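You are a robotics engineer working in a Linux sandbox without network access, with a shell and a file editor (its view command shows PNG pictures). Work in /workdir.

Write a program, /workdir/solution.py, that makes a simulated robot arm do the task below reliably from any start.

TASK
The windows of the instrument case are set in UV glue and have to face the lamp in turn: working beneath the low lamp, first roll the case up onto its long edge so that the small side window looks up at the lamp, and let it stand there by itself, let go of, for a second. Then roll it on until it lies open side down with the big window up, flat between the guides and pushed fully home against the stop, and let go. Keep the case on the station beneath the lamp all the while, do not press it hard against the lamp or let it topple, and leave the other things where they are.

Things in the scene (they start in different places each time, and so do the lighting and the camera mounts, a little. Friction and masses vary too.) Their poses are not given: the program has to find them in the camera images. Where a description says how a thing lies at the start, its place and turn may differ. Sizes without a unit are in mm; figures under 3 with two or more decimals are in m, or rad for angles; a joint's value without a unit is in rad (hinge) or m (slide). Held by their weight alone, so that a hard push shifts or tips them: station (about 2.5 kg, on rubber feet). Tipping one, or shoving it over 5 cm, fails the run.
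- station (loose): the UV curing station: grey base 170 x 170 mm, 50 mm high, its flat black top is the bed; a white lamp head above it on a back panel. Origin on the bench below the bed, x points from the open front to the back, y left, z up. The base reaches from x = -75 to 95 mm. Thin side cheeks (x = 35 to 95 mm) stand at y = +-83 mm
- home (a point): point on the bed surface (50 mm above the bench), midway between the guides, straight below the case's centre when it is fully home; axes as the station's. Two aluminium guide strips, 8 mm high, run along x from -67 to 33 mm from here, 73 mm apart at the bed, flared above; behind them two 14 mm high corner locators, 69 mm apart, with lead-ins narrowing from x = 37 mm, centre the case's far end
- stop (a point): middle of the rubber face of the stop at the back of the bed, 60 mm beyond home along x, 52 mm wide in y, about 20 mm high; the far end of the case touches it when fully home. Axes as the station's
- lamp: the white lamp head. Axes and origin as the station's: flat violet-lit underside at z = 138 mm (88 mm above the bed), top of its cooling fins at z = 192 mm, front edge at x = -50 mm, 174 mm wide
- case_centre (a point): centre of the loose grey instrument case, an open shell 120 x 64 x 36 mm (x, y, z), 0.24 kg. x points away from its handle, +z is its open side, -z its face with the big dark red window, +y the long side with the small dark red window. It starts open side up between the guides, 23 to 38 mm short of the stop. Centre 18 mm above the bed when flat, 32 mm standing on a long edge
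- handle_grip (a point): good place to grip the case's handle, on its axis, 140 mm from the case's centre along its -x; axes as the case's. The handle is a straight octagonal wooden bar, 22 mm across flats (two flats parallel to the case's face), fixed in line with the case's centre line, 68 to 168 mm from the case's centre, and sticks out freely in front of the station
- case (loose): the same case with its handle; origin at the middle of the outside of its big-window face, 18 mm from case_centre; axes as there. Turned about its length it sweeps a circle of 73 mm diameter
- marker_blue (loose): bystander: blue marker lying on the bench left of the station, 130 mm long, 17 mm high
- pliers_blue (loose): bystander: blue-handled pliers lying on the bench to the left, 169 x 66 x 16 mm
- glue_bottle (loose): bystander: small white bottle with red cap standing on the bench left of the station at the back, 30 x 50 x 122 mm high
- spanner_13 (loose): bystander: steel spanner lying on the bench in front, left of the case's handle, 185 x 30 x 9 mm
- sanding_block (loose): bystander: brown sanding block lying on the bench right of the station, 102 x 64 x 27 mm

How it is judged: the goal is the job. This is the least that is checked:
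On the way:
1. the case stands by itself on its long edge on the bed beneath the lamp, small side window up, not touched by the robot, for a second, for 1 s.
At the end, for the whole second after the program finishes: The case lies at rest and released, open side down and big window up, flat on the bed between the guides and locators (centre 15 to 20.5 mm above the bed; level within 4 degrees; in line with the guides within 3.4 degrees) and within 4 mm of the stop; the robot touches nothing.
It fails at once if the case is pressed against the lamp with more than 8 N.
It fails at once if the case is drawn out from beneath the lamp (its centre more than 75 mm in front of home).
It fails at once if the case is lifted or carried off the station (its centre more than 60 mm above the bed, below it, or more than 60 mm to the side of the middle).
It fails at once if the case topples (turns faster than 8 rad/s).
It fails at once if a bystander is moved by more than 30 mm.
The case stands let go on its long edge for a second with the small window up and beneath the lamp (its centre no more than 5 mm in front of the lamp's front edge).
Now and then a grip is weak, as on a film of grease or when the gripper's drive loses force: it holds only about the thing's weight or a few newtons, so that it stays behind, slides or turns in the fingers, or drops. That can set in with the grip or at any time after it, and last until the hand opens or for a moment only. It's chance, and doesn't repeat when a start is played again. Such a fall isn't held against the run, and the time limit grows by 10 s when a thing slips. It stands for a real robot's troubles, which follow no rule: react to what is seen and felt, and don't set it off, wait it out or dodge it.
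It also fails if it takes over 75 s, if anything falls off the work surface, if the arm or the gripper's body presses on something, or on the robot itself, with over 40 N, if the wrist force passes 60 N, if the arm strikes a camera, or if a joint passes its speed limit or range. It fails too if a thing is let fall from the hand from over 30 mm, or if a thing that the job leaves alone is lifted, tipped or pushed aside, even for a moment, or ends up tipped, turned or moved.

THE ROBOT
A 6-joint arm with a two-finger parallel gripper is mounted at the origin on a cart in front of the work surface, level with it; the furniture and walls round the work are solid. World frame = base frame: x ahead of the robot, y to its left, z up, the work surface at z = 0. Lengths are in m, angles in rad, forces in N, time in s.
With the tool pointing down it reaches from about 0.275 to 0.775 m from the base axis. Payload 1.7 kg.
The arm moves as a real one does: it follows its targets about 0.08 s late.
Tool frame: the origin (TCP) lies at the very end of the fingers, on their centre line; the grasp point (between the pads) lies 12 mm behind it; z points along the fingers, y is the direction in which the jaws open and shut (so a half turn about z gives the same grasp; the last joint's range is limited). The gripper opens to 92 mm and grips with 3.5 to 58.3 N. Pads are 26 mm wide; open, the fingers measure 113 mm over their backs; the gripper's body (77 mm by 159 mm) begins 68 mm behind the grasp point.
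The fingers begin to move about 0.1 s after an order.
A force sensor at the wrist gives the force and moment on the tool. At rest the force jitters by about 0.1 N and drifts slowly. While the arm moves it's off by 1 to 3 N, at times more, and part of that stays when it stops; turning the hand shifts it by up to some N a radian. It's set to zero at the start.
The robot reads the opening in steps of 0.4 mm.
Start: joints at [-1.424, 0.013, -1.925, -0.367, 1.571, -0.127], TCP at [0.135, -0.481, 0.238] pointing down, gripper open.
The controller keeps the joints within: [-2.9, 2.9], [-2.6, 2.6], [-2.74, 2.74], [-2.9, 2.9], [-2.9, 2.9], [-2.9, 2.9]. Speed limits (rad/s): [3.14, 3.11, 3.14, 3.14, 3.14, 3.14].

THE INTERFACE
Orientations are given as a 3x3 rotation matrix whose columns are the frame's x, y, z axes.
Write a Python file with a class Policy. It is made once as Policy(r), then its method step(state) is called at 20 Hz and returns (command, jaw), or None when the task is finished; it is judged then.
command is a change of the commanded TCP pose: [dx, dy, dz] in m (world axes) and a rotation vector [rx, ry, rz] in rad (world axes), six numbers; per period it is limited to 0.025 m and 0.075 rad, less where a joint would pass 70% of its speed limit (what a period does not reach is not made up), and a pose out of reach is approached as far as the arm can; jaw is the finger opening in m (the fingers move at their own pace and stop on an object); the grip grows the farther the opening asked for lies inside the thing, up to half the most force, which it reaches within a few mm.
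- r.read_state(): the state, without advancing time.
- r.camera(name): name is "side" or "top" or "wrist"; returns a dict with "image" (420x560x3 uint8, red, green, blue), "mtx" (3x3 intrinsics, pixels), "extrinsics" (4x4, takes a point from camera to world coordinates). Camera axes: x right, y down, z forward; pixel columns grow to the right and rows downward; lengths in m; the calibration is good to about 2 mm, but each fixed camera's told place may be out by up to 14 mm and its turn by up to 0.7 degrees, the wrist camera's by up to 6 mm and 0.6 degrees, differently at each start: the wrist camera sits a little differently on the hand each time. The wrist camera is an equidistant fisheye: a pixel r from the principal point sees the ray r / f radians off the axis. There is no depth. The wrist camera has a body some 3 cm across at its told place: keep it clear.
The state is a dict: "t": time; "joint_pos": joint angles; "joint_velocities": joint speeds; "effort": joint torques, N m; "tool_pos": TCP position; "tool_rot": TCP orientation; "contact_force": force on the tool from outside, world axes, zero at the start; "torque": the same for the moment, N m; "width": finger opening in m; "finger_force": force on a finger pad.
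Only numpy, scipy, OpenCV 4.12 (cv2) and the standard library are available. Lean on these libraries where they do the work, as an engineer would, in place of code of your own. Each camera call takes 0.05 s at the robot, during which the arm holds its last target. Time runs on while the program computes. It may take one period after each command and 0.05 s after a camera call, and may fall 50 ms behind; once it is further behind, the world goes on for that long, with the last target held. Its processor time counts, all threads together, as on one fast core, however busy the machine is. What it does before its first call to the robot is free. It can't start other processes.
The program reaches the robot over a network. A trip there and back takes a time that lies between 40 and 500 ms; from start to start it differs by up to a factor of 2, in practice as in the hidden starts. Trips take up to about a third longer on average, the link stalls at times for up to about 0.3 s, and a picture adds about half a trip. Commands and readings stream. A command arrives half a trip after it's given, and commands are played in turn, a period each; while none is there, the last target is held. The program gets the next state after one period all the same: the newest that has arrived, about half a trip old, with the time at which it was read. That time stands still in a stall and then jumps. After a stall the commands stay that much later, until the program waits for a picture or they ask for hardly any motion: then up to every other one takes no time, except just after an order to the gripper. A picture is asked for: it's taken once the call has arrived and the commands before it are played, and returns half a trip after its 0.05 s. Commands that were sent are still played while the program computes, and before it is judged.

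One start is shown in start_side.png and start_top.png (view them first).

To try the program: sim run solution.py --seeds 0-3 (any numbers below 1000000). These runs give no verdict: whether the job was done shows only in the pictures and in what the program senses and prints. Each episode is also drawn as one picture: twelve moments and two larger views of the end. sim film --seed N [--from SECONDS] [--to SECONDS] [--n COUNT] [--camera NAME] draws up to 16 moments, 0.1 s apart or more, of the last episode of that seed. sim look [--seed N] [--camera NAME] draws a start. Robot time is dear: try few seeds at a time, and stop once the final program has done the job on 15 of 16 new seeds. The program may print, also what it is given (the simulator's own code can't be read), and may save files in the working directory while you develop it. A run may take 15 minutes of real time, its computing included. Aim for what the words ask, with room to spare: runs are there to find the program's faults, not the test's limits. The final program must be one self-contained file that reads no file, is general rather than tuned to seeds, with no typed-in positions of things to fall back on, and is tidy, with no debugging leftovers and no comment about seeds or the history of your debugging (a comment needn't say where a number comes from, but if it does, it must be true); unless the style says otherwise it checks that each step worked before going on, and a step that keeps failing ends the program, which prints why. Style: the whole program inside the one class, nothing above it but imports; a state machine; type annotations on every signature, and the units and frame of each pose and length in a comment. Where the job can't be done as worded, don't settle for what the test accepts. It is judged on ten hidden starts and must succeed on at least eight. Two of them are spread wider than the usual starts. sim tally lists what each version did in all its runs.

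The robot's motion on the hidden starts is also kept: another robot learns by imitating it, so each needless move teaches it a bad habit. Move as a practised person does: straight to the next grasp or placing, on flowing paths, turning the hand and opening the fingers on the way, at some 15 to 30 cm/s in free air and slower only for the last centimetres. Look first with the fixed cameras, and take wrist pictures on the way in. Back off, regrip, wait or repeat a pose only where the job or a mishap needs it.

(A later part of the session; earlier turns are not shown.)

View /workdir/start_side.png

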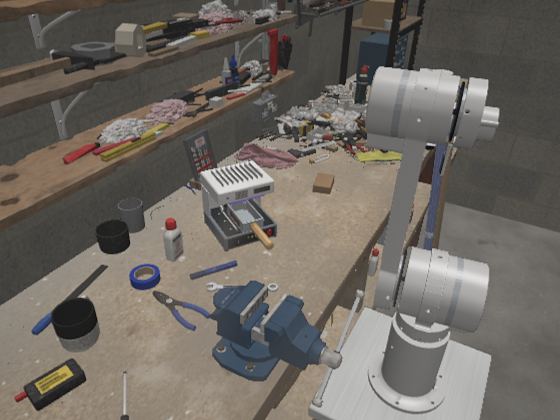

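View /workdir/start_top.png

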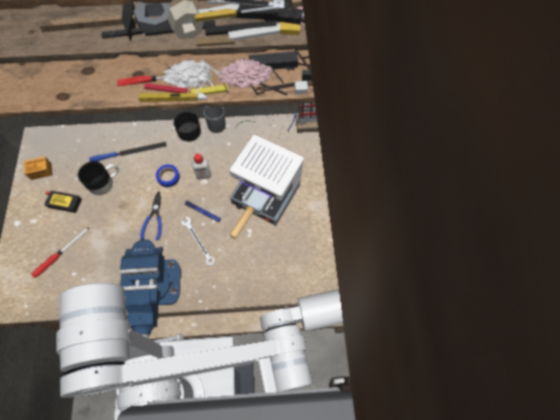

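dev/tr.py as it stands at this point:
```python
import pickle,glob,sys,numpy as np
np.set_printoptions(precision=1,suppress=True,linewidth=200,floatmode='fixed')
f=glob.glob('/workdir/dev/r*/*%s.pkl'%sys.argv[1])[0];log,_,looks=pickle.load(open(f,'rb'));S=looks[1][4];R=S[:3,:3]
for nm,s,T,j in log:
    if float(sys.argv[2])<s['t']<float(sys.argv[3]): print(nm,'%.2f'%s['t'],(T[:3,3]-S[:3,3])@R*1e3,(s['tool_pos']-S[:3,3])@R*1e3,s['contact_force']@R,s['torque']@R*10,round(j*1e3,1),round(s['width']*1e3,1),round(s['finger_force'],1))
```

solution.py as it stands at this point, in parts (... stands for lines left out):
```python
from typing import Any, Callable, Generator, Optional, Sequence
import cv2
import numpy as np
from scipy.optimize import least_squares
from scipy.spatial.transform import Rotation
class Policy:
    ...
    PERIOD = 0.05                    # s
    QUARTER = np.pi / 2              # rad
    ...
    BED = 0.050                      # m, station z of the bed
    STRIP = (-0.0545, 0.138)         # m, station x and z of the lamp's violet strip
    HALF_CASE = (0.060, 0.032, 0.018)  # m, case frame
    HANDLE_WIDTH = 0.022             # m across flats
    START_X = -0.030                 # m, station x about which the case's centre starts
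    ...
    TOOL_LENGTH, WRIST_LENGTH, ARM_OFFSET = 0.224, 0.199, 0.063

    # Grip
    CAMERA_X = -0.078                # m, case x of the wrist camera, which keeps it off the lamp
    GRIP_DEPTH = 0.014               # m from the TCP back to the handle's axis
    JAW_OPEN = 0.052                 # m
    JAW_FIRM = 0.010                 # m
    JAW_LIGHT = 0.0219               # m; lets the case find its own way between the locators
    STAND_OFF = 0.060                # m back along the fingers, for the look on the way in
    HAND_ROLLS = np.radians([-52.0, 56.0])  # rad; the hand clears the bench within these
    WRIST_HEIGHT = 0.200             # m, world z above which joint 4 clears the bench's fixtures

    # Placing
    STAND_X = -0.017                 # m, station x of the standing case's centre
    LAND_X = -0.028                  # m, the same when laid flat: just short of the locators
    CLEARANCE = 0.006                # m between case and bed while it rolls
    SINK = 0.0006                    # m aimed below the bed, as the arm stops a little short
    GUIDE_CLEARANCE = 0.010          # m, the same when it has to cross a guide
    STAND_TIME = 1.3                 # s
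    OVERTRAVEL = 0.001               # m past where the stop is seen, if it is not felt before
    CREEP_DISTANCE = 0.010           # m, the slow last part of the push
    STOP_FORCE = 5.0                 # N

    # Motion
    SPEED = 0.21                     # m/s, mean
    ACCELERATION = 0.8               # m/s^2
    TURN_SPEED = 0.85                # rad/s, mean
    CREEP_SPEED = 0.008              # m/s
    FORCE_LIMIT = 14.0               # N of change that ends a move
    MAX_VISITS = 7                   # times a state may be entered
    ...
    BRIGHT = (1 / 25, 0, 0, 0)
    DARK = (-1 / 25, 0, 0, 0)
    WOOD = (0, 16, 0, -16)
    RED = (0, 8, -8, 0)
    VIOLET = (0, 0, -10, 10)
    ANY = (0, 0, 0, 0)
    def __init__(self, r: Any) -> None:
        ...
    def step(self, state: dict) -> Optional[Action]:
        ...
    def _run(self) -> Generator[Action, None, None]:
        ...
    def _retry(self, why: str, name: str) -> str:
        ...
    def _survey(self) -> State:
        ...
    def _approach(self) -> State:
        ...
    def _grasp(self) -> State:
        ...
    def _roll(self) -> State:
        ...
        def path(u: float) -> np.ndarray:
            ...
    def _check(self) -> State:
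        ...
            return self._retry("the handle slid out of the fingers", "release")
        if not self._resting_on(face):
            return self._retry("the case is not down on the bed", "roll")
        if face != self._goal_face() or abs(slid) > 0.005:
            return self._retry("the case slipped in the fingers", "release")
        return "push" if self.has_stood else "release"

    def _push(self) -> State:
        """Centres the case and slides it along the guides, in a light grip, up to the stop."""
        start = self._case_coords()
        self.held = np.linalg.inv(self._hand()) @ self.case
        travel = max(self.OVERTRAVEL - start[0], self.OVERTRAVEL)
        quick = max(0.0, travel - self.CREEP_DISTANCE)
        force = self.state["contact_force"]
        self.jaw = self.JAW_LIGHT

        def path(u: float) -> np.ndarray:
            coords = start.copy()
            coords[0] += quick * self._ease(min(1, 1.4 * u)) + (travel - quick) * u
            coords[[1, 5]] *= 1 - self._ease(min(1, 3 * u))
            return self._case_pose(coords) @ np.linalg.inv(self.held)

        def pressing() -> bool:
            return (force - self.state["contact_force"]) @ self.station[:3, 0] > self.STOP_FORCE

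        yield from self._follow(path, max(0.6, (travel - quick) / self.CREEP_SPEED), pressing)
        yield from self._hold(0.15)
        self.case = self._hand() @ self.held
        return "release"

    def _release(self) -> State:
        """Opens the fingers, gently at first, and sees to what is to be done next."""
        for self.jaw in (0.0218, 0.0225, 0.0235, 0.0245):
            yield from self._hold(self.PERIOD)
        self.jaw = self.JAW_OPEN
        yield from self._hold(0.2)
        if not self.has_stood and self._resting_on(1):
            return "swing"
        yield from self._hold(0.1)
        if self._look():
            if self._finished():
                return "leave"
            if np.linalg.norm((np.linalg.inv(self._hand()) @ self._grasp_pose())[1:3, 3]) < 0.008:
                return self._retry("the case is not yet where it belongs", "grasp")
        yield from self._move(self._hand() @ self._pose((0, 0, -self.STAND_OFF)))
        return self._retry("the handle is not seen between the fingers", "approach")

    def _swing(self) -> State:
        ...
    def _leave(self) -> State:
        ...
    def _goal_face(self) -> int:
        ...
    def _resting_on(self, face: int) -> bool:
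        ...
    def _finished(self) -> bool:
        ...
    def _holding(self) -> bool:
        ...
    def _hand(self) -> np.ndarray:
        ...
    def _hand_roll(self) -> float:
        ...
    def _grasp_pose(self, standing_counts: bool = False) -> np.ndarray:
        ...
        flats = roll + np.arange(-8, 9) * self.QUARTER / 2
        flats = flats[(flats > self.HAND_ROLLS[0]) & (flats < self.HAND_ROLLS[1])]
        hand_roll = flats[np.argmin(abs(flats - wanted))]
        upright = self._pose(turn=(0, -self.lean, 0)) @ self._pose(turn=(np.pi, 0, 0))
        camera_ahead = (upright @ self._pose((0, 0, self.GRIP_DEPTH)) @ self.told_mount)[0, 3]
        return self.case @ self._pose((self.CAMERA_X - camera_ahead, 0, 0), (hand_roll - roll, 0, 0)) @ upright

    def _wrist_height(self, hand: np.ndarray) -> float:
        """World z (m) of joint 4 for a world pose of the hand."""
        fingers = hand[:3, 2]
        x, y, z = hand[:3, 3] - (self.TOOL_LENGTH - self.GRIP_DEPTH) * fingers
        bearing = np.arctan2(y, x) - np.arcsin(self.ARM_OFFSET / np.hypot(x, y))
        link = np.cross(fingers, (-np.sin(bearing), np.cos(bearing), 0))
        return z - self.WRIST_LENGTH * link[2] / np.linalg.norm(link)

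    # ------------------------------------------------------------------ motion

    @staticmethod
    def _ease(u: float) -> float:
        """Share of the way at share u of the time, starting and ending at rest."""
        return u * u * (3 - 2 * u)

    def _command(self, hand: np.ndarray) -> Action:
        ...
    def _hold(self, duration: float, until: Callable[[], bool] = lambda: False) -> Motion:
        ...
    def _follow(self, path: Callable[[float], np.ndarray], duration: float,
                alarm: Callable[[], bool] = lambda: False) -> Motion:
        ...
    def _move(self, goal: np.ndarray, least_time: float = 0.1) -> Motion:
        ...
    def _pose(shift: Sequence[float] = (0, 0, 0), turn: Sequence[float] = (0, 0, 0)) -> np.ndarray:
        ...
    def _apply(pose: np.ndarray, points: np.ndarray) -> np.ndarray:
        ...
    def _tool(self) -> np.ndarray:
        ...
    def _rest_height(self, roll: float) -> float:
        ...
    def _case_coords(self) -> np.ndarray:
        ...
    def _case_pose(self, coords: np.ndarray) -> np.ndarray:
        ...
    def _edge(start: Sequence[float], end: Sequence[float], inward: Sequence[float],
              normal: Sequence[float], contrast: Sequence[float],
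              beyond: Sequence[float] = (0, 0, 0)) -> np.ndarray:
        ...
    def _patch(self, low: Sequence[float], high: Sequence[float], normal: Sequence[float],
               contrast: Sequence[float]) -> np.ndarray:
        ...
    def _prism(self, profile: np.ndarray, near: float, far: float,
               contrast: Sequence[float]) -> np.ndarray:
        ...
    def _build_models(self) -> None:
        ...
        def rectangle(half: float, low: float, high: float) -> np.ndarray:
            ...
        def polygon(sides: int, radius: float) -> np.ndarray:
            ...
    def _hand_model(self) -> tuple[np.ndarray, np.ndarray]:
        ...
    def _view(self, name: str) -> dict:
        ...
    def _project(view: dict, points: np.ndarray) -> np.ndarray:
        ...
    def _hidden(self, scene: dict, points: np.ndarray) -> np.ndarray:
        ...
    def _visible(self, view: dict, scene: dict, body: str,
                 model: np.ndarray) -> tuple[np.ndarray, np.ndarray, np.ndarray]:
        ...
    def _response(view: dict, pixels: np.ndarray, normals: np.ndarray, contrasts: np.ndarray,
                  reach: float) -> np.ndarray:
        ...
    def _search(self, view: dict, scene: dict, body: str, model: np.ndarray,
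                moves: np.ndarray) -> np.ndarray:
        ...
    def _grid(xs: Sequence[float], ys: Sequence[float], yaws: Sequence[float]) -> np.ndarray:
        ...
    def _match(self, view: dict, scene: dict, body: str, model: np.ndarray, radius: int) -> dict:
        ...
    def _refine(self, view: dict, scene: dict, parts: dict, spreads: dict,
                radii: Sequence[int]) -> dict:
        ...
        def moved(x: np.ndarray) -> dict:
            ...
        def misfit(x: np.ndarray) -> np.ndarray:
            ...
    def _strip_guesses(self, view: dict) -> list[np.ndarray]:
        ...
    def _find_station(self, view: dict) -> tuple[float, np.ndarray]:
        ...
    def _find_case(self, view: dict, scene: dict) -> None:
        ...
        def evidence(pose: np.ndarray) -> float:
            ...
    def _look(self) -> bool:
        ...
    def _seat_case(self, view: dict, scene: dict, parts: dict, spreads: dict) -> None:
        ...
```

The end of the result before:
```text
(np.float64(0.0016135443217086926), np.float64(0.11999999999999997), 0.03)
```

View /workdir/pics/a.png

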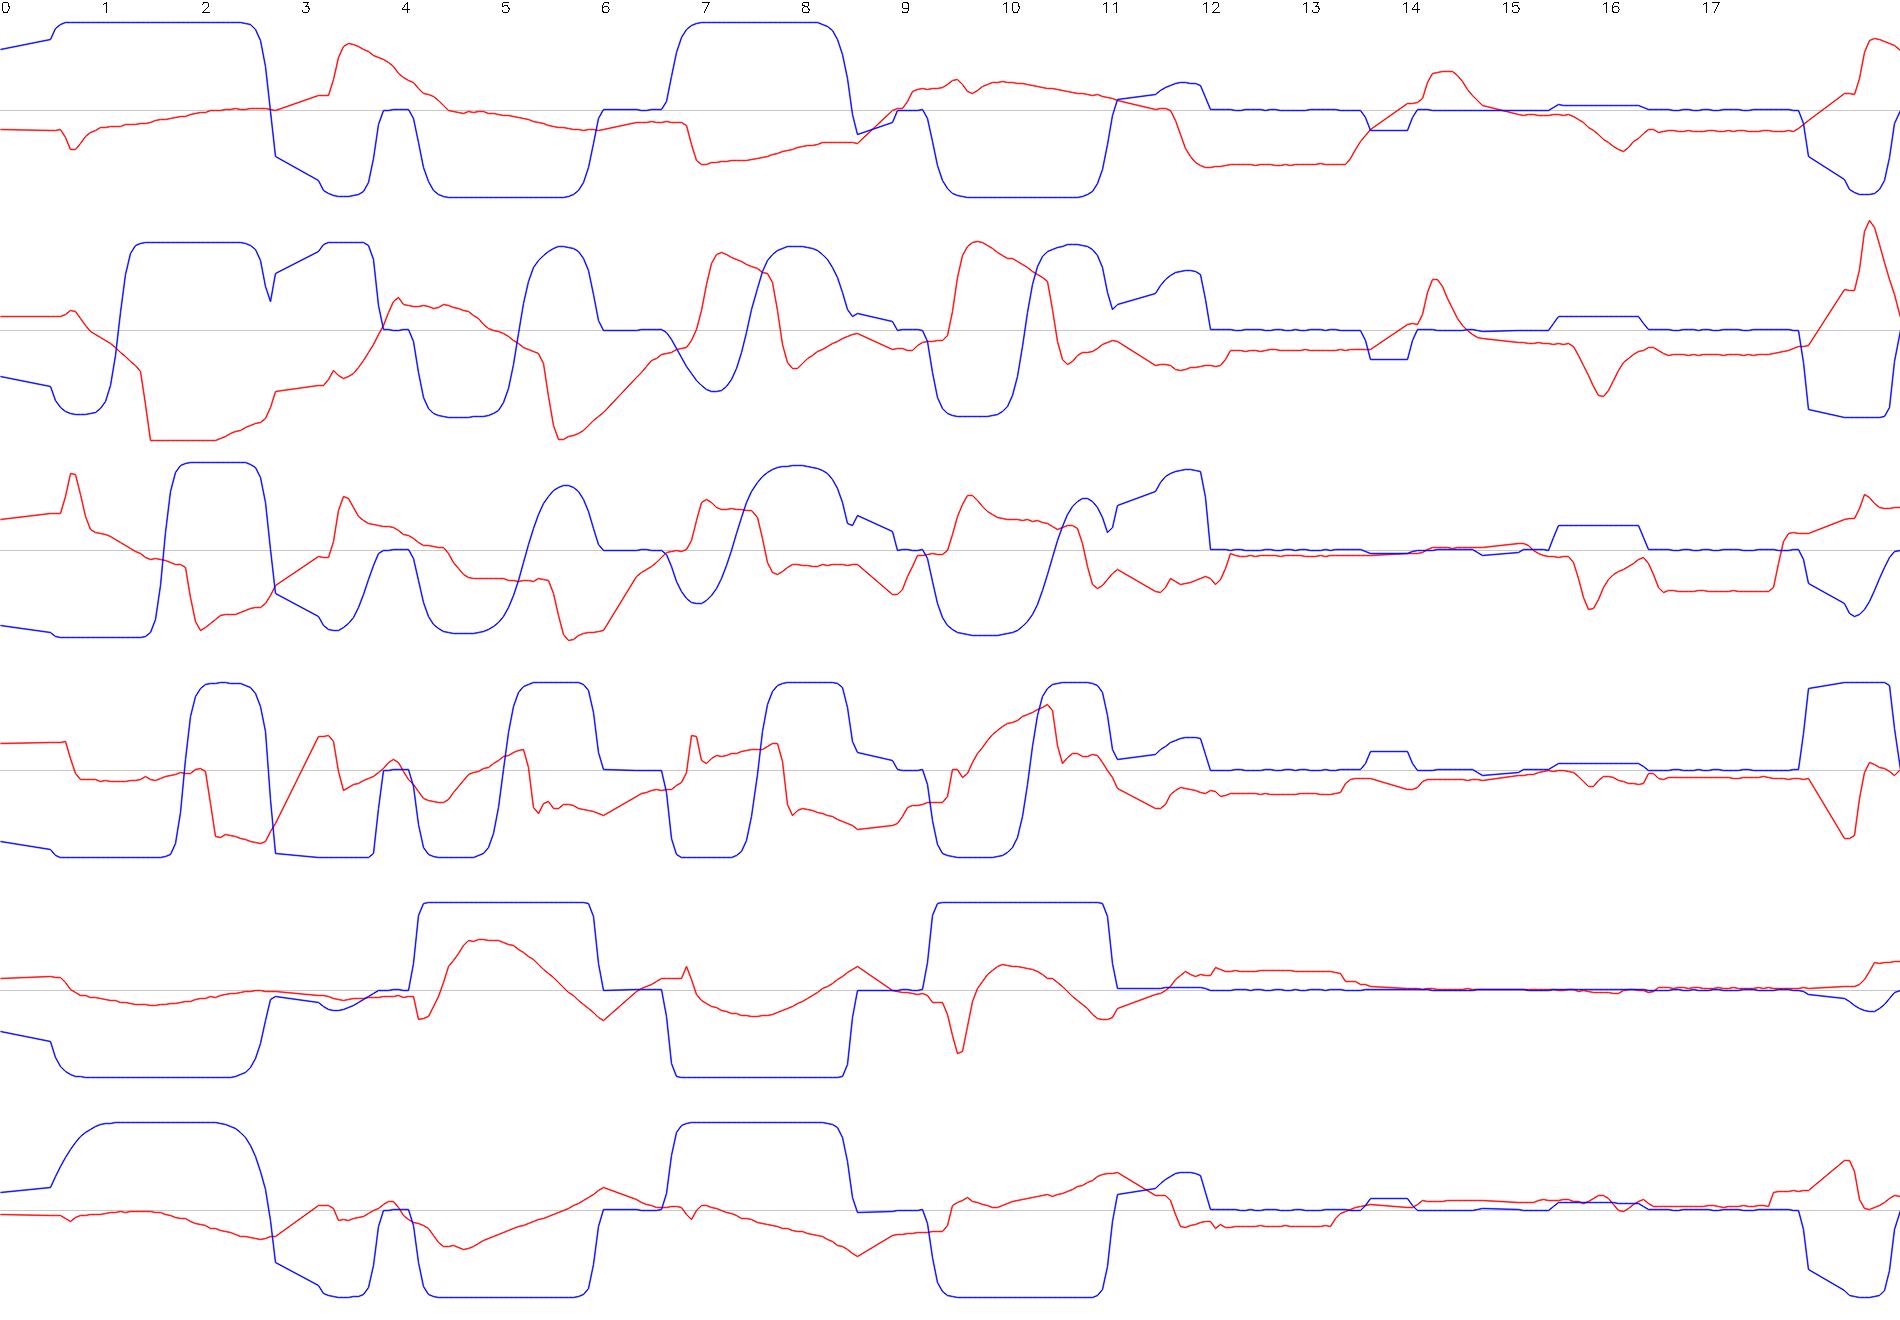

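```bash
cd /workdir; python3 - <<'E'
s=open('solution.py').read()
def rep(a,b):
    global s
    assert a in s,a
    s=s.replace(a,b)
def between(a,b,new):
    global s
    i=s.index(a);j=s.index(b,i);s=s[:i]+new+s[j:]
between("    def _push(","    def _release(",'''    def _push(self) -> State:
        """Centres the case and slides it between the locators, up to the stop."""
        self.held = np.linalg.inv(self._hand()) @ self.case
        start = self._case_coords()

        def hand_at(coords: np.ndarray) -> np.ndarray:
            return self._case_pose(coords) @ np.linalg.inv(self.held)

        # The base joint reverses as the push begins and then trails, so the aim is taken to one side.
        end = np.array([self.OVERTRAVEL, 0, start[2], np.pi, 0, 0])
        end[1] = self.SIDE_LEAD * np.sign(self._bearing(hand_at(end)) - self._bearing(self._hand()))
        if abs(start[0] - self.LOCATOR_X) < 0.004:
            start = np.r_[self.LOCATOR_X - 0.005, end[1:]]
            yield from self._move(hand_at(start), 0.5)
        travel = max(end[0] - start[0], self.OVERTRAVEL)
        quick = max(0.0, travel - self.CREEP_DISTANCE)
        force = self.state["contact_force"]

        def path(u: float) -> np.ndarray:
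            coords = start + (end - start) * self._ease(min(1, 3.5 * u))
            coords[0] = start[0] + quick * self._ease(min(1, 1.3 * u)) + (travel - quick) * u
            if coords[0] > self.LOCATOR_X / 2:
                self.jaw = self.JAW_LIGHT
            return hand_at(coords)

        def pressing() -> bool:
            return (force - self.state["contact_force"]) @ self.station[:3, 0] > self.STOP_FORCE

        yield from self._follow(path, max(0.6, (travel - quick) / self.CREEP_SPEED), pressing)
        yield from self._hold(0.15)
        self.case = self._hand() @ self.held
        return "release"

''')
between("    def _wrist_height(","    # ------------------------------------------------------------------ motion",'''    def _wrist(self, hand: np.ndarray) -> np.ndarray:
        """World position (m) of joint 5 for a world pose of the hand."""
        return hand[:3, 3] - (self.TOOL_LENGTH - self.GRIP_DEPTH) * hand[:3, 2]

    def _bearing(self, hand: np.ndarray) -> float:
        """Angle of the base joint (rad) for a world pose of the hand."""
        x, y, _ = self._wrist(hand)
        return float(np.arctan2(y, x) - np.arcsin(self.ARM_OFFSET / np.hypot(x, y)))

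    def _wrist_height(self, hand: np.ndarray) -> float:
        """World z (m) of joint 4 for a world pose of the hand."""
        bearing = self._bearing(hand)
        link = np.cross(hand[:3, 2], (-np.sin(bearing), np.cos(bearing), 0))
        return float(self._wrist(hand)[2] - self.WRIST_LENGTH * link[2] / np.linalg.norm(link))

''')
rep("# m; lets the case find its own way between the locators","# m; a light grip, for meeting the stop")
rep("    OVERTRAVEL =","    LOCATOR_X = -0.013               # m, station x of the case's centre as it enters the locators\n    SIDE_LEAD = 0.001                # m along station y\n    OVERTRAVEL =")
rep("for self.jaw in (0.0218, 0.0225,","for self.jaw in (self.JAW_LIGHT, 0.0225,")
open('solution.py','w').write(s)
E
python3 dev/wrap.py r3; sim run dev/run.py --seeds 3-6 | grep -v free
```

```text
seed 3: ran (15.19 s, 0.72 s of it while the program computed)
  peaks (forces smoothed over 0.04 s; joint_speed as a share of its limit): {'wrist_N': 8.0, 'joint_speed': 0.41}
  printed:
    /workdir/dev/r3/1799219444431962121.pkl
    2.8 approach True [-36.8  -0.3  68. ] [ 0.   0.  -0.4] st [ 600.1 -261.6] -23.6 cpu 1.10 lean 5 [1.0, 0.96, 0.98]
    6.0 check True [-17.6  -0.9  82. ] [90.   0.  -0.8] st [ 600.4 -261.2] -23.3 cpu 0.72 lean 5 [0.99, 0.98, 0.97]
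    8.6 swing True [-16.9  -1.4  82. ] [90.   0.  -0.2] st [ 600.5 -261.7] -23.4 cpu 0.56 lean 5 [0.99, 0.99, 0.95]
    11.1 check True [-28.7  -0.6  68. ] [180.    0.   -0.4] st [ 600.4 -261.5] -23.5 cpu 0.57 lean 5 [1.0, 1.0, 0.97]
    13.1 release True [-0.6  0.3 68. ] [180.    0.   -0.3] st [ 600.7 -261.9] -23.2 cpu 0.61 lean 5 [1.0, 0.94, 0.95]
    Done: the case has stood on its edge and lies face up against the stop.
     survey@0.0 approach@0.4 grasp@2.8 roll@4.0 check@5.9 release@6.0 swing@6.6 grasp@8.6 roll@9.1 check@11.0 push@11.1 release@12.4 leave@13.1
seed 4: ran (14.96 s, 0.82 s of it while the program computed)
  peaks (forces smoothed over 0.04 s; joint_speed as a share of its limit): {'wrist_N': 7.16, 'joint_speed': 0.42}
  printed:
    /workdir/dev/r3/1799219443914566446.pkl
    2.5 approach True [-29.3  -0.7  68. ] [ 0.   0.  -0.5] st [ 520.8 -309.7] -31.8 cpu 0.98 lean 5 [0.99, 0.8, 0.94]
    5.6 check True [-15.5   0.2  82. ] [90.   0.  -0.5] st [ 520.5 -309.3] -31.6 cpu 0.59 lean 5 [1.0, 0.97, 0.95]
    8.2 swing True [-16.6  -1.   82. ] [90.   0.   0.1] st [ 520.8 -309.7] -31.9 cpu 0.78 lean 5 [1.0, 0.99, 0.87]
    10.8 check True [-28.6  -1.3  68. ] [180.    0.   -0.6] st [ 520.8 -309.4] -31.8 cpu 0.65 lean 5 [0.99, 1.0, 0.89]
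    12.9 release True [-0.7  1.3 68. ] [180.   0.   0.] st [ 521.  -310.2] -31.6 cpu 0.62 lean 5 [1.0, 0.95, 0.99]
    Done: the case has stood on its edge and lies face up against the stop.
     survey@0.0 approach@0.3 grasp@2.5 roll@3.7 check@5.5 release@5.6 swing@6.2 grasp@8.2 roll@8.8 check@10.7 push@10.8 release@12.2 leave@12.9
seed 5: ran (15.57 s, 0.82 s of it while the program computed)
  peaks (forces smoothed over 0.04 s; joint_speed as a share of its limit): {'wrist_N': 6.91, 'joint_speed': 0.42}
  printed:
    /workdir/dev/r3/1799219443896465410.pkl
    2.8 approach True [-37.6  -0.8  68. ] [ 0.   0.  -0.9] st [ 571.1 -285.8] -28.2 cpu 0.94 lean 5 [1.0, 0.88, 0.97]
    6.0 check True [-17.1  -0.6  82. ] [90.   0.  -0.5] st [ 570.9 -285.5] -28.2 cpu 0.62 lean 5 [0.99, 0.96, 0.98]
    8.6 swing True [-16.7  -1.1  82. ] [90.   0.   0.1] st [ 571.1 -285.8] -28.3 cpu 0.74 lean 5 [1.0, 0.99, 0.82]
    11.2 check True [-28.7  -0.5  68. ] [180.    0.   -0.3] st [ 570.9 -285.6] -28.3 cpu 0.76 lean 5 [1.0, 1.0, 0.94]
    13.4 release True [-0.6  0.8 68. ] [180.    0.   -0.1] st [ 571.4 -286.5] -28.1 cpu 0.65 lean 5 [0.98, 0.95, 0.94]
    Done: the case has stood on its edge and lies face up against the stop.
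     survey@0.0 approach@0.5 grasp@2.8 roll@4.0 check@5.9 release@6.0 swing@6.6 grasp@8.6 roll@9.2 check@11.1 push@11.2 release@12.8 leave@13.4
seed 6: ran (15.32 s, 0.76 s of it while the program computed)
  peaks (forces smoothed over 0.04 s; joint_speed as a share of its limit): {'wrist_N': 6.96, 'joint_speed': 0.42}
  printed:
    /workdir/dev/r3/1799219443893784568.pkl
    2.7 approach True [-24.9  -0.8  68. ] [0.  0.  1.1] st [ 548.6 -289.8] -28.5 cpu 0.81 lean 5 [0.98, 0.98, 0.96]
    5.9 check True [-16.8  -0.1  82. ] [90.   0.  -0.4] st [ 548.4 -289.1] -28.3 cpu 0.69 lean 5 [0.96, 1.0, 0.93]
    8.4 swing True [-16.7  -1.3  82. ] [90.  0. -0.] st [ 548.7 -289.7] -28.4 cpu 0.58 lean 5 [0.99, 0.99, 0.89]
    11.0 check True [-28.   -0.7  68. ] [180.    0.   -0.3] st [ 548.5 -289.3] -28.4 cpu 0.63 lean 5 [0.99, 1.0, 0.95]
    13.2 release True [-0.5  0.7 68. ] [180.    0.   -0.1] st [ 548.8 -290. ] -28.2 cpu 0.70 lean 5 [0.97, 0.89, 0.98]
    Done: the case has stood on its edge and lies face up against the stop.
     survey@0.0 approach@0.4 grasp@2.7 roll@3.9 check@5.7 release@5.9 swing@6.4 grasp@8.4 roll@9.0 check@10.9 push@11.0 release@12.6 leave@13.2
seed 3 drawn, picture: /workdir/pics/film_26_3.png
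seed 4 drawn, picture: /workdir/pics/film_26_4.png
seed 5 drawn, picture: /workdir/pics/film_26_5.png
seed 6 drawn, picture: /workdir/pics/film_26_6.png
4 run
```

View /workdir/pics/film_26_4.png

```bash
cd /workdir; python3 dev/tr.py 566446 3.3 4.6;python3 dev/tr.py 566446 5.2 6.5; python3 dev/tr.py 566446 8.4 9.6;  python3 dev/tr.py 566446 10.4 15
```

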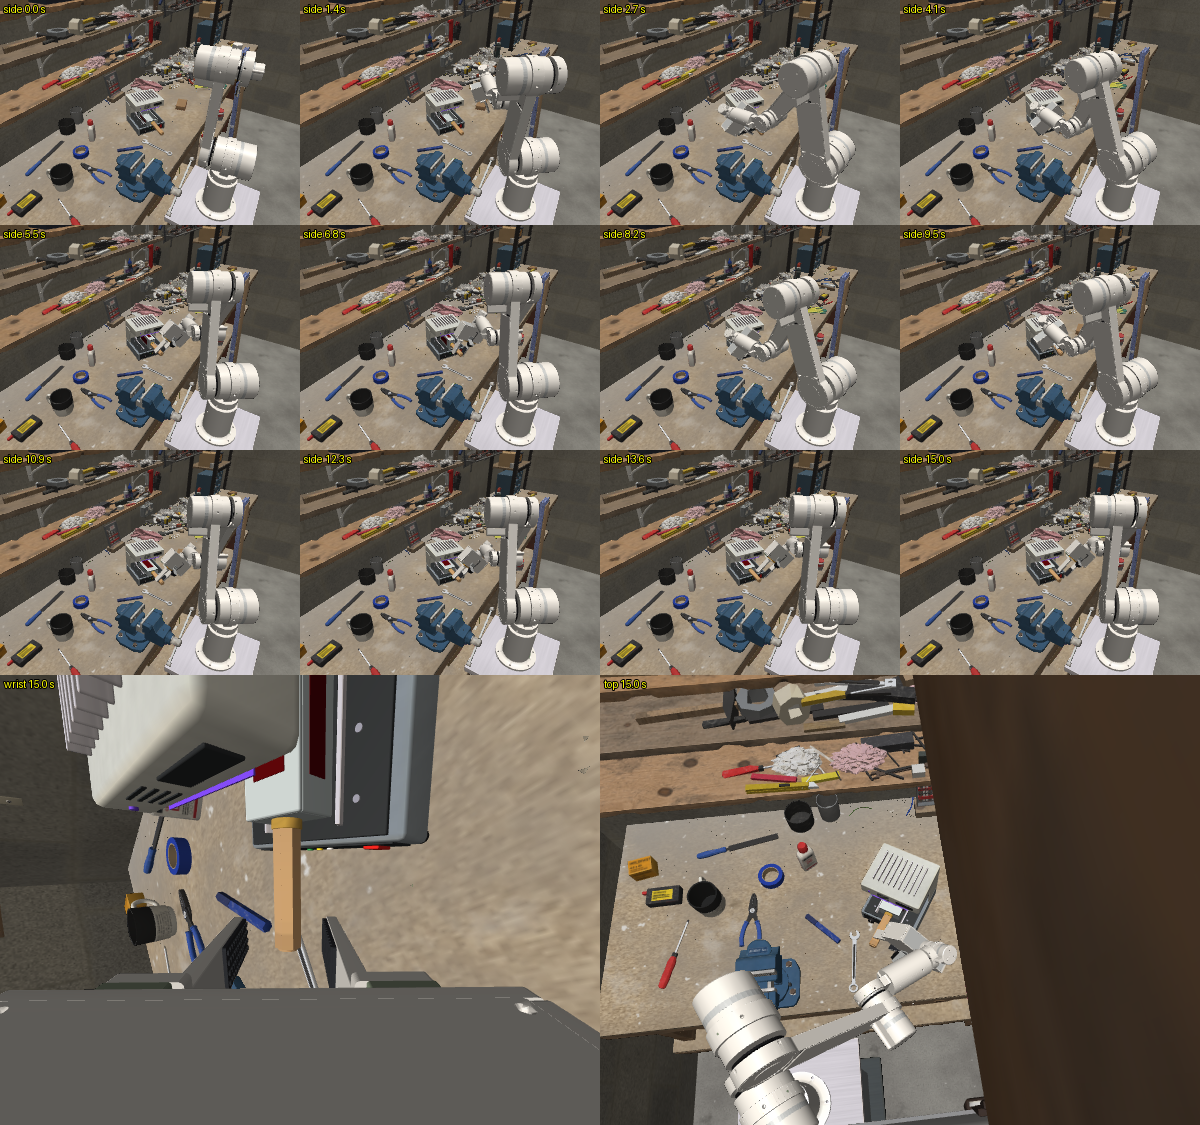

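```text
grasp 3.32 [-159.3   -9.2   58.1] [-162.2   -1.1   64.4] [1.8 0.4 1.1] [4.7 0.4 0.1] 52.0 52.0 0.0
grasp 3.37 [-159.3   -9.2   58.1] [-161.8   -4.3   60.6] [0.9 1.3 0.7] [4.8 0.4 0.2] 10.0 52.0 0.0
grasp 3.42 [-159.3   -9.2   58.1] [-161.3   -6.6   57.9] [ 1.5  0.4 -0.2] [4.9 0.4 0.1] 10.0 52.0 0.0
grasp 3.47 [-159.3   -9.2   58.1] [-160.9   -7.9   56.6] [ 1.0  0.3 -0.6] [4.9 0.3 0.1] 10.0 52.0 0.0
grasp 3.52 [-159.3   -9.2   58.1] [-160.5   -8.4   56.7] [0.2 0.4 0.8] [4.7 0.4 0.1] 10.0 52.0 0.0
grasp 3.57 [-159.3   -9.2   58.1] [-160.1   -8.5   57.0] [0.8 0.8 0.6] [4.8 0.4 0.2] 10.0 46.2 0.0
grasp 3.62 [-159.3   -9.2   58.1] [-159.9   -8.5   57.1] [0.5 0.9 0.2] [4.8 0.4 0.1] 10.0 35.4 0.0
roll 3.67 [-159.9   -9.4   58.1] [-159.9   -8.7   57.2] [-2.2 -0.5  2.2] [-1.5  2.7 -3.9] 10.0 23.1 2.2
roll 3.72 [-159.8   -9.3   58.8] [-159.7   -9.0   57.6] [-1.7  0.9  1.7] [ 3.6  3.4 -2.9] 10.0 21.9 29.1
roll 3.77 [-159.7   -9.1   59.7] [-159.6   -9.0   57.7] [-1.7  1.1  0.3] [ 5.1  4.1 -2.0] 10.0 21.9 29.1
roll 3.82 [-159.5   -8.9   60.9] [-159.3   -8.9   57.9] [-0.6  0.7 -1.4] [ 6.8  3.2 -1.1] 10.0 21.9 29.1
roll 3.87 [-159.3   -8.6   62.3] [-159.0   -8.7   58.3] [-0.2  0.5 -2.3] [ 7.3  3.4 -1.0] 10.0 21.9 29.1
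roll 3.92 [-159.0   -8.2   63.8] [-159.0   -8.6   59.0] [-0.1  0.2 -3.3] [ 7.6  3.4 -0.3] 10.0 21.9 29.1
roll 3.97 [-158.7   -7.8   65.4] [-159.1   -8.4   60.0] [ 0.6 -0.3 -3.7] [8.5 4.5 0.0] 10.0 21.9 29.1
roll 4.02 [-158.4   -7.4   66.9] [-159.2   -8.2   61.1] [ 0.8  0.4 -3.9] [8.4 4.6 0.0] 10.0 21.9 29.1
roll 4.07 [-158.0   -6.8   68.3] [-159.0   -7.9   62.6] [-0.5  0.8 -4.3] [8.0 4.6 0.0] 10.0 21.9 29.1
roll 4.12 [-157.6   -6.3   69.5] [-158.6   -7.5   64.2] [ 0.6  0.6 -4.2] [7.7 4.5 0.0] 10.0 21.9 29.1
roll 4.17 [-157.2   -5.6   70.5] [-158.3   -7.0   65.9] [ 1.0 -1.6 -2.5] [7.2 4.5 0.0] 10.0 21.9 29.1
roll 4.22 [-156.8   -4.9   71.5] [-157.9   -6.5   67.4] [ 1.4  0.7 -2.9] [6.8 4.5 0.1] 10.0 21.9 29.1
roll 4.27 [-156.3   -4.2   72.4] [-157.5   -6.0   68.8] [ 0.3  0.2 -4.6] [6.2 4.5 0.0] 10.0 21.9 29.1
roll 4.32 [-155.9   -3.4   73.3] [-157.0   -5.3   70.1] [ 0.8 -0.3 -4.7] [5.7 4.4 0.0] 10.0 21.9 29.1
roll 4.37 [-155.4   -2.6   74.2] [-156.6   -4.7   71.1] [-0.1  0.8 -3.8] [5.1 4.4 0.0] 10.0 21.9 29.1
roll 4.42 [-154.9   -1.7   75.0] [-156.2   -4.0   72.0] [ 0.4  0.1 -2.3] [4.6 4.5 0.0] 10.0 21.9 29.1
roll 4.47 [-154.4   -0.8   75.8] [-155.6   -3.3   73.1] [-0.3  0.2 -3.6] [ 3.8  4.7 -0.1] 10.0 21.9 29.1
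roll 4.52 [-153.9    0.0   76.5] [-154.6   -2.5   74.7] [-0.0  1.2 -3.1] [3.0 4.4 0.0] 10.0 21.9 29.1
roll 4.57 [-153.4    0.9   77.1] [-153.8   -1.8   76.0] [-0.8  1.8 -3.5] [ 2.3  4.3 -0.0] 10.0 21.9 29.1
roll 5.22 [-148.0    9.6   74.6] [-148.4    7.0   80.8] [ 1.3  0.4 -3.5] [-6.5  4.5 -0.1] 10.0 21.9 29.1
roll 5.27 [-147.8    9.8   73.6] [-148.2    7.4   79.8] [ 1.2  0.0 -3.0] [-7.0  4.5 -0.1] 10.0 21.9 29.1
roll 5.32 [-147.6   10.1   72.7] [-147.9    7.8   78.7] [ 0.6  0.1 -2.9] [-7.6  4.6 -0.1] 10.0 21.9 29.1
roll 5.37 [-147.5   10.2   72.0] [-147.7    8.2   77.5] [-1.2 -0.4 -3.5] [-7.9  4.6  0.0] 10.0 21.9 29.1
roll 5.42 [-147.4   10.3   71.5] [-147.5    8.5   76.3] [-0.2 -0.2 -4.0] [-8.1  4.7 -0.0] 10.0 21.9 29.2
roll 5.47 [-147.4   10.4   71.3] [-147.3    8.7   75.2] [ 0.1 -0.7 -4.0] [-8.4  4.6 -0.1] 10.0 21.9 29.2
release 5.52 [-147.4   10.4   71.3] [-147.1    8.8   74.4] [ 0.5  0.2 -4.3] [-8.7  4.7 -0.1] 21.9 21.9 29.2
release 5.83 [-147.4   10.4   71.3] [-147.2    9.9   72.5] [ 0.3 -0.1 -3.1] [-8.4  4.2 -0.1] 22.5 21.9 29.1
release 5.88 [-147.4   10.4   71.3] [-147.2    9.9   72.4] [ 0.1 -0.1 -3.0] [-8.0  4.0  0.2] 23.5 21.9 29.1
release 5.92 [-147.4   10.4   71.3] [-147.2    9.9   72.3] [ 0.0 -0.1 -2.8] [-7.8  3.9  0.4] 24.5 21.9 29.1
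release 5.97 [-147.4   10.4   71.3] [-147.1   10.0   72.3] [-0.1  0.1 -2.5] [-7.2  3.4  0.9] 52.0 21.9 18.0
release 6.03 [-147.4   10.4   71.3] [-147.0   10.0   72.4] [ 0.2  0.0 -1.6] [-6.2  1.1  0.2] 52.0 22.3 0.4
release 6.08 [-147.4   10.4   71.3] [-146.8    9.9   72.4] [ 0.1  0.2 -0.6] [-4.8  0.5 -0.0] 52.0 23.1 0.0
release 6.12 [-147.4   10.4   71.3] [-146.6    9.9   72.6] [ 0.4 -0.0 -0.6] [-4.6  0.4 -0.1] 52.0 23.9 0.0
swing 6.17 [-147.4   10.3   71.3] [-146.5    9.9   72.6] [ 0.3  0.2 -0.6] [-4.7  0.5 -0.2] 52.0 30.0 0.0
swing 6.22 [-147.4   10.2   71.2] [-146.5    9.9   72.6] [ 0.4  0.3 -0.4] [-4.7  0.4 -0.0] 52.0 40.8 0.0
swing 6.28 [-147.4   10.1   71.0] [-146.6    9.9   72.5] [ 0.3  0.0 -0.5] [-4.8  0.5 -0.1] 52.0 48.1 0.0
swing 6.33 [-147.4    9.9   70.8] [-146.6    9.7   72.4] [-0.2  0.3 -1.0] [-4.4  0.6  0.1] 52.0 50.8 0.0
swing 6.38 [-147.3    9.6   70.6] [-146.1    8.3   72.3] [ 0.4 -0.3 -0.9] [-4.9  0.6 -0.1] 52.0 51.6 0.0
swing 6.42 [-147.3    9.3   70.3] [-145.6    7.4   72.1] [ 0.6 -0.4 -1.2] [-4.5  0.3 -0.3] 52.0 52.0 0.0
swing 6.47 [-147.3    8.9   70.0] [-145.7    7.1   71.3] [ 0.8 -0.9 -1.0] [-4.6  0.4 -0.2] 52.0 52.0 0.0
grasp 8.43 [-146.4  -10.7   72.1] [-145.9   -9.2   72.5] [0.4 0.8 0.2] [4.9 0.4 0.0] 52.0 52.0 0.0
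grasp 8.48 [-146.4  -10.7   72.1] [-145.8   -9.2   72.7] [-0.4  0.5 -0.1] [ 5.0  0.6 -0.1] 10.0 52.0 0.0
grasp 8.53 [-146.4  -10.7   72.1] [-145.0   -9.1   73.5] [-0.2 -0.2 -0.0] [4.7 0.3 0.1] 10.0 52.0 0.0
grasp 8.58 [-146.4  -10.7   72.1] [-144.7   -9.1   73.8] [0.5 0.2 0.3] [4.6 0.3 0.1] 10.0 52.0 0.0
grasp 8.63 [-146.4  -10.7   72.1] [-145.3   -9.3   73.3] [ 0.4  0.1 -0.3] [4.7 0.6 0.1] 10.0 52.0 0.0
grasp 8.68 [-146.4  -10.7   72.1] [-145.9   -9.4   72.8] [ 0.6  0.5 -0.1] [4.9 0.5 0.0] 10.0 46.2 0.0
grasp 8.73 [-146.4  -10.7   72.1] [-146.0   -9.4   72.7] [0.5 0.4 0.1] [4.8 0.5 0.1] 10.0 35.4 0.0
grasp 8.78 [-146.4  -10.7   72.1] [-146.0   -9.4   72.8] [0.6 0.6 0.4] [4.8 0.4 0.2] 10.0 23.1 0.0
roll 8.83 [-145.9   -9.7   73.3] [-145.9   -9.7   73.1] [-0.7  0.9  1.6] [ 4.0  2.0 -1.2] 10.0 21.9 29.1
roll 8.88 [-146.0   -9.6   73.8] [-145.9   -9.8   73.0] [0.4 1.6 1.1] [5.9 0.8 1.0] 10.0 21.9 29.1
roll 8.93 [-146.1   -9.4   74.5] [-145.9   -9.9   73.0] [0.3 2.1 1.3] [5.9 1.1 1.1] 10.0 21.9 29.1
roll 8.98 [-146.2   -9.2   75.5] [-146.0   -9.7   72.8] [-1.7  0.5  3.6] [-0.8  1.9 -2.9] 10.0 21.9 29.1
roll 9.03 [-146.4   -8.9   76.5] [-145.9   -9.6   72.8] [-0.0 -1.0  4.7] [-5.2 -2.1 -2.2] 10.0 21.9 29.2
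roll 9.08 [-146.7   -8.6   77.5] [-146.0   -9.6   73.0] [ 2.8 -2.3  3.5] [-4.0 -5.6  0.3] 10.0 21.9 29.2
roll 9.13 [-146.9   -8.2   78.6] [-146.2   -9.3   73.6] [ 2.2 -1.5  1.6] [ 0.9 -3.5 -1.3] 10.0 21.9 29.2
roll 9.18 [-147.2   -7.8   79.5] [-146.8   -9.0   74.2] [ 0.3 -0.5  0.6] [ 2.2 -2.3 -1.0] 10.0 21.9 29.2
roll 9.23 [-147.6   -7.2   80.2] [-147.4   -8.7   75.0] [ 2.2 -0.9 -0.8] [ 2.9 -1.2 -1.0] 10.0 21.9 29.1
roll 9.28 [-147.9   -6.7   80.6] [-147.9   -8.3   75.7] [ 2.1 -0.1 -1.5] [ 3.4  0.1 -1.2] 10.0 21.9 29.1
roll 9.33 [-148.3   -6.1   80.7] [-148.5   -7.8   76.4] [ 0.9  0.3 -0.8] [ 4.0  1.3 -1.1] 10.0 21.9 29.1
roll 9.38 [-148.7   -5.4   80.7] [-148.9   -7.2   77.1] [ 0.5  0.1 -1.6] [ 4.5  2.3 -0.8] 10.0 21.9 29.1
roll 9.43 [-149.1   -4.7   80.6] [-149.4   -6.6   77.6] [-0.4  0.5 -2.3] [ 4.8  2.9 -0.6] 10.0 21.9 29.1
roll 9.48 [-149.5   -3.9   80.5] [-149.8   -5.9   77.9] [ 0.8  0.7 -1.5] [ 4.5  3.2 -0.5] 10.0 21.9 29.1
roll 9.53 [-150.0   -3.2   80.2] [-150.3   -5.2   77.9] [ 0.8 -0.1 -1.4] [ 3.9  3.2 -0.5] 10.0 21.9 29.1
roll 9.58 [-150.4   -2.3   79.8] [-150.7   -4.5   77.9] [ 0.8  0.1 -0.9] [ 3.2  3.0 -0.5] 10.0 21.9 29.1
roll 10.43 [-156.9    8.7   61.6] [-157.8    7.6   66.8] [-0.4  0.4 -3.2] [-7.1  4.5  0.1] 10.0 21.9 29.1
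roll 10.48 [-157.0    9.0   60.4] [-158.1    8.0   65.2] [-0.2 -0.4 -4.1] [-7.5  4.5 -0.1] 10.0 21.9 29.1
roll 10.53 [-157.1    9.1   59.4] [-158.4    8.4   63.5] [ 0.4 -0.6 -4.3] [-7.9  4.5 -0.1] 10.0 21.9 29.2
roll 10.58 [-157.2    9.2   58.8] [-158.5    8.6   62.0] [ 0.4 -0.6 -3.8] [-7.5  3.5 -0.2] 10.0 21.9 29.1
roll 10.63 [-157.2    9.3   58.5] [-158.5    8.8   60.8] [-0.9 -1.5 -2.4] [-6.6  2.7  0.4] 10.0 21.9 29.1
push 10.68 [-156.7    9.3   58.5] [-158.4    8.9   59.8] [-1.2 -1.2 -0.9] [-5.7  2.0  1.1] 10.0 21.9 29.1
push 11.00 [-155.9    9.4   58.5] [-157.5    9.1   59.1] [-0.7 -0.3 -1.4] [-6.4  2.0  0.3] 10.0 21.9 29.1
push 11.05 [-154.8    9.6   58.5] [-157.4    9.0   59.1] [-1.1 -0.2 -1.2] [-6.3  2.1  0.5] 10.0 21.9 29.1
push 11.10 [-153.5    9.8   58.5] [-157.0    8.9   59.2] [-1.2  0.2 -1.4] [-5.6  2.2  1.4] 10.0 21.9 29.1
push 11.15 [-152.0    9.9   58.5] [-156.3    8.5   59.2] [-0.8  0.3 -1.0] [-5.0  2.0  2.1] 10.0 21.9 29.1
push 11.20 [-150.4   10.0   58.5] [-155.2    8.1   59.2] [-1.0  0.1 -1.3] [-4.9  1.9  2.4] 10.0 21.9 29.1
push 11.25 [-148.6   10.1   58.5] [-153.9    7.9   59.2] [-1.1 -0.2 -1.5] [-5.6  2.2  1.5] 10.0 21.9 29.1
push 11.30 [-146.8   10.1   58.5] [-152.2    8.0   59.3] [-0.8 -0.4 -1.6] [-6.4  2.4  0.7] 10.0 21.9 29.1
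push 11.35 [-144.9   10.1   58.5] [-150.6    8.2   59.2] [-1.1 -0.7 -2.1] [-6.6  2.3  0.4] 10.0 21.9 29.1
push 11.40 [-142.9   10.1   58.5] [-148.8    8.5   59.2] [-1.1  0.2 -1.9] [-6.6  2.5  0.4] 10.0 21.9 29.1
push 11.45 [-141.0   10.1   58.5] [-147.1    8.8   59.1] [-0.7  0.7 -1.9] [-6.2  2.3  1.0] 10.0 21.9 29.1
push 11.50 [-139.2   10.1   58.5] [-145.2    9.2   59.1] [-0.1  0.5 -2.0] [-5.9  2.2  1.2] 10.0 21.9 29.1
push 11.55 [-137.4   10.1   58.5] [-143.4    9.4   59.0] [-1.2  0.3 -1.6] [-5.7  1.9  1.4] 10.0 21.9 29.1
push 11.60 [-135.7   10.1   58.5] [-141.5    9.6   59.0] [-1.1 -0.0 -1.9] [-5.5  1.9  1.5] 10.0 21.9 29.1
push 11.65 [-134.2   10.1   58.5] [-139.6    9.6   59.0] [-0.6  0.5 -1.5] [-5.4  1.8  1.5] 21.9 21.9 29.1
push 11.70 [-132.8   10.1   58.5] [-137.8    9.7   59.0] [-0.8  0.3 -1.9] [-5.3  1.7  1.5] 21.9 21.9 29.1
push 11.75 [-131.7   10.0   58.5] [-136.0    9.8   59.0] [-0.7  0.7 -1.5] [-5.3  1.6  1.5] 21.9 21.9 29.1
push 11.80 [-130.8   10.0   58.5] [-134.4    9.8   59.0] [-0.3  0.3 -1.3] [-5.2  1.6  1.6] 21.9 21.9 29.1
push 11.85 [-130.2   10.0   58.5] [-133.0    9.8   59.0] [-0.7 -0.3 -0.9] [-5.1  1.5  1.8] 21.9 21.9 18.0
push 11.90 [-129.7   10.0   58.5] [-131.8    9.8   59.0] [-0.8 -0.6 -0.9] [-5.6  2.0  1.6] 21.9 21.9 4.8
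push 11.95 [-129.3   10.0   58.5] [-130.9    9.8   58.9] [-0.7 -0.1 -0.7] [-5.6  1.9  1.5] 21.9 21.9 4.1
push 12.00 [-128.9   10.0   58.5] [-130.3    9.9   58.8] [-4.4  0.1 -1.0] [-5.5  7.5  6.5] 21.9 21.9 3.7
push 12.05 [-128.5   10.0   58.5] [-130.3   10.1   58.5] [-3.5  0.0 -1.3] [-5.8  5.5  4.8] 21.9 21.9 3.5
push 12.10 [-128.5   10.0   58.5] [-130.2   10.2   58.3] [-6.3 -0.4  0.6] [-3.8  8.9  8.7] 21.9 21.9 3.5
push 12.15 [-128.5   10.0   58.5] [-130.0   10.2   58.3] [-6.6  0.1  0.7] [-3.1  9.3  9.2] 21.9 21.9 3.5
push 12.20 [-128.5   10.0   58.5] [-129.7   10.2   58.3] [-6.5  0.3  0.3] [-3.6  9.5  9.1] 21.9 21.9 3.6
release 12.25 [-128.5   10.0   58.5] [-129.5   10.2   58.3] [-6.6  0.8  0.4] [-2.9  9.4  9.2] 21.9 21.9 3.5
release 12.30 [-128.5   10.0   58.5] [-129.4   10.2   58.3] [-6.7  0.3  0.6] [-3.0  9.5  9.4] 22.5 21.9 3.5
release 12.35 [-128.5   10.0   58.5] [-129.4   10.2   58.3] [-6.7  0.4  0.7] [-3.0  9.5  9.4] 23.5 21.9 3.5
release 12.40 [-128.5   10.0   58.5] [-129.4   10.2   58.2] [-6.6  0.3  0.7] [-3.1  9.5  9.3] 24.5 21.9 3.5
release 12.45 [-128.5   10.0   58.5] [-129.4   10.2   58.3] [-6.7  0.3  0.6] [-3.1  9.5  9.4] 52.0 21.9 3.5
release 12.50 [-128.5   10.0   58.5] [-128.9   10.2   58.6] [-0.1 -0.6 -1.1] [-5.9  1.3  0.4] 52.0 22.3 0.3
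release 12.55 [-128.5   10.0   58.5] [-128.4   10.0   59.1] [ 0.8  0.2 -0.5] [-4.6  0.4 -0.2] 52.0 23.1 0.0
release 12.60 [-128.5   10.0   58.5] [-128.0    9.9   59.3] [ 0.3  0.2 -0.4] [-4.6  0.4 -0.1] 52.0 23.9 0.0
release 12.65 [-128.5   10.0   58.5] [-128.0    9.8   59.3] [ 0.4  0.3 -0.3] [-4.7  0.4 -0.0] 52.0 30.0 0.0
release 12.70 [-128.5   10.0   58.5] [-128.0    9.8   59.3] [ 0.2  0.2 -0.3] [-4.5  0.4 -0.1] 52.0 40.8 0.0
leave 12.75 [-128.8    9.4   59.2] [-128.0    9.9   59.3] [ 0.2  0.1 -0.3] [-4.6  0.5 -0.0] 52.0 48.1 0.0
leave 13.06 [-129.6    7.5   61.1] [-128.0    9.8   59.3] [ 0.2  0.1 -0.4] [-4.6  0.5 -0.1] 52.0 52.0 0.0
leave 13.11 [-130.7    4.6   63.9] [-128.0    9.8   59.3] [ 0.3  0.1 -0.4] [-4.5  0.4 -0.1] 52.0 52.0 0.0
leave 13.16 [-132.2    1.0   67.5] [-128.1    9.9   59.3] [ 0.9 -0.1 -0.7] [-4.6  0.3 -0.3] 52.0 52.0 0.0
leave 13.21 [-133.8   -3.0   71.5] [-129.4   10.0   59.3] [ 0.9  1.6 -1.2] [-4.5  0.3 -0.2] 52.0 52.0 0.0
leave 13.26 [-135.6   -7.3   75.8] [-131.3    8.6   60.5] [ 0.1  1.3 -1.0] [-4.7  0.5  0.0] 52.0 52.0 0.0
leave 13.31 [-137.3  -11.6   80.1] [-132.9    5.7   63.5] [-0.3  0.8 -0.2] [-4.7  0.4 -0.1] 52.0 52.0 0.0
leave 13.36 [-139.0  -15.7   84.2] [-134.1    1.8   67.7] [-1.6  0.2 -0.6] [-4.5  0.2 -0.1] 52.0 52.0 0.0
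leave 13.41 [-140.4  -19.2   87.7] [-135.4   -2.7   72.5] [-0.3  1.0 -0.9] [-4.6  0.4 -0.0] 52.0 52.0 0.0
leave 13.46 [-141.6  -22.1   90.6] [-136.7   -7.1   77.3] [0.8 0.4 0.2] [-4.6  0.3 -0.1] 52.0 52.0 0.0
leave 13.51 [-142.4  -24.0   92.4] [-138.0  -11.5   81.9] [-0.3 -0.1  0.2] [-4.7  0.4 -0.1] 52.0 52.0 0.0
leave 13.56 [-142.6  -24.7   93.1] [-139.2  -15.5   86.1] [ 0.2  0.0 -0.7] [-4.6  0.4 -0.0] 52.0 52.0 0.0
leave 13.61 [-142.6  -24.7   93.1] [-140.2  -18.8   89.6] [-0.2  0.5 -1.1] [-4.6  0.4 -0.1] 52.0 52.0 0.0
```

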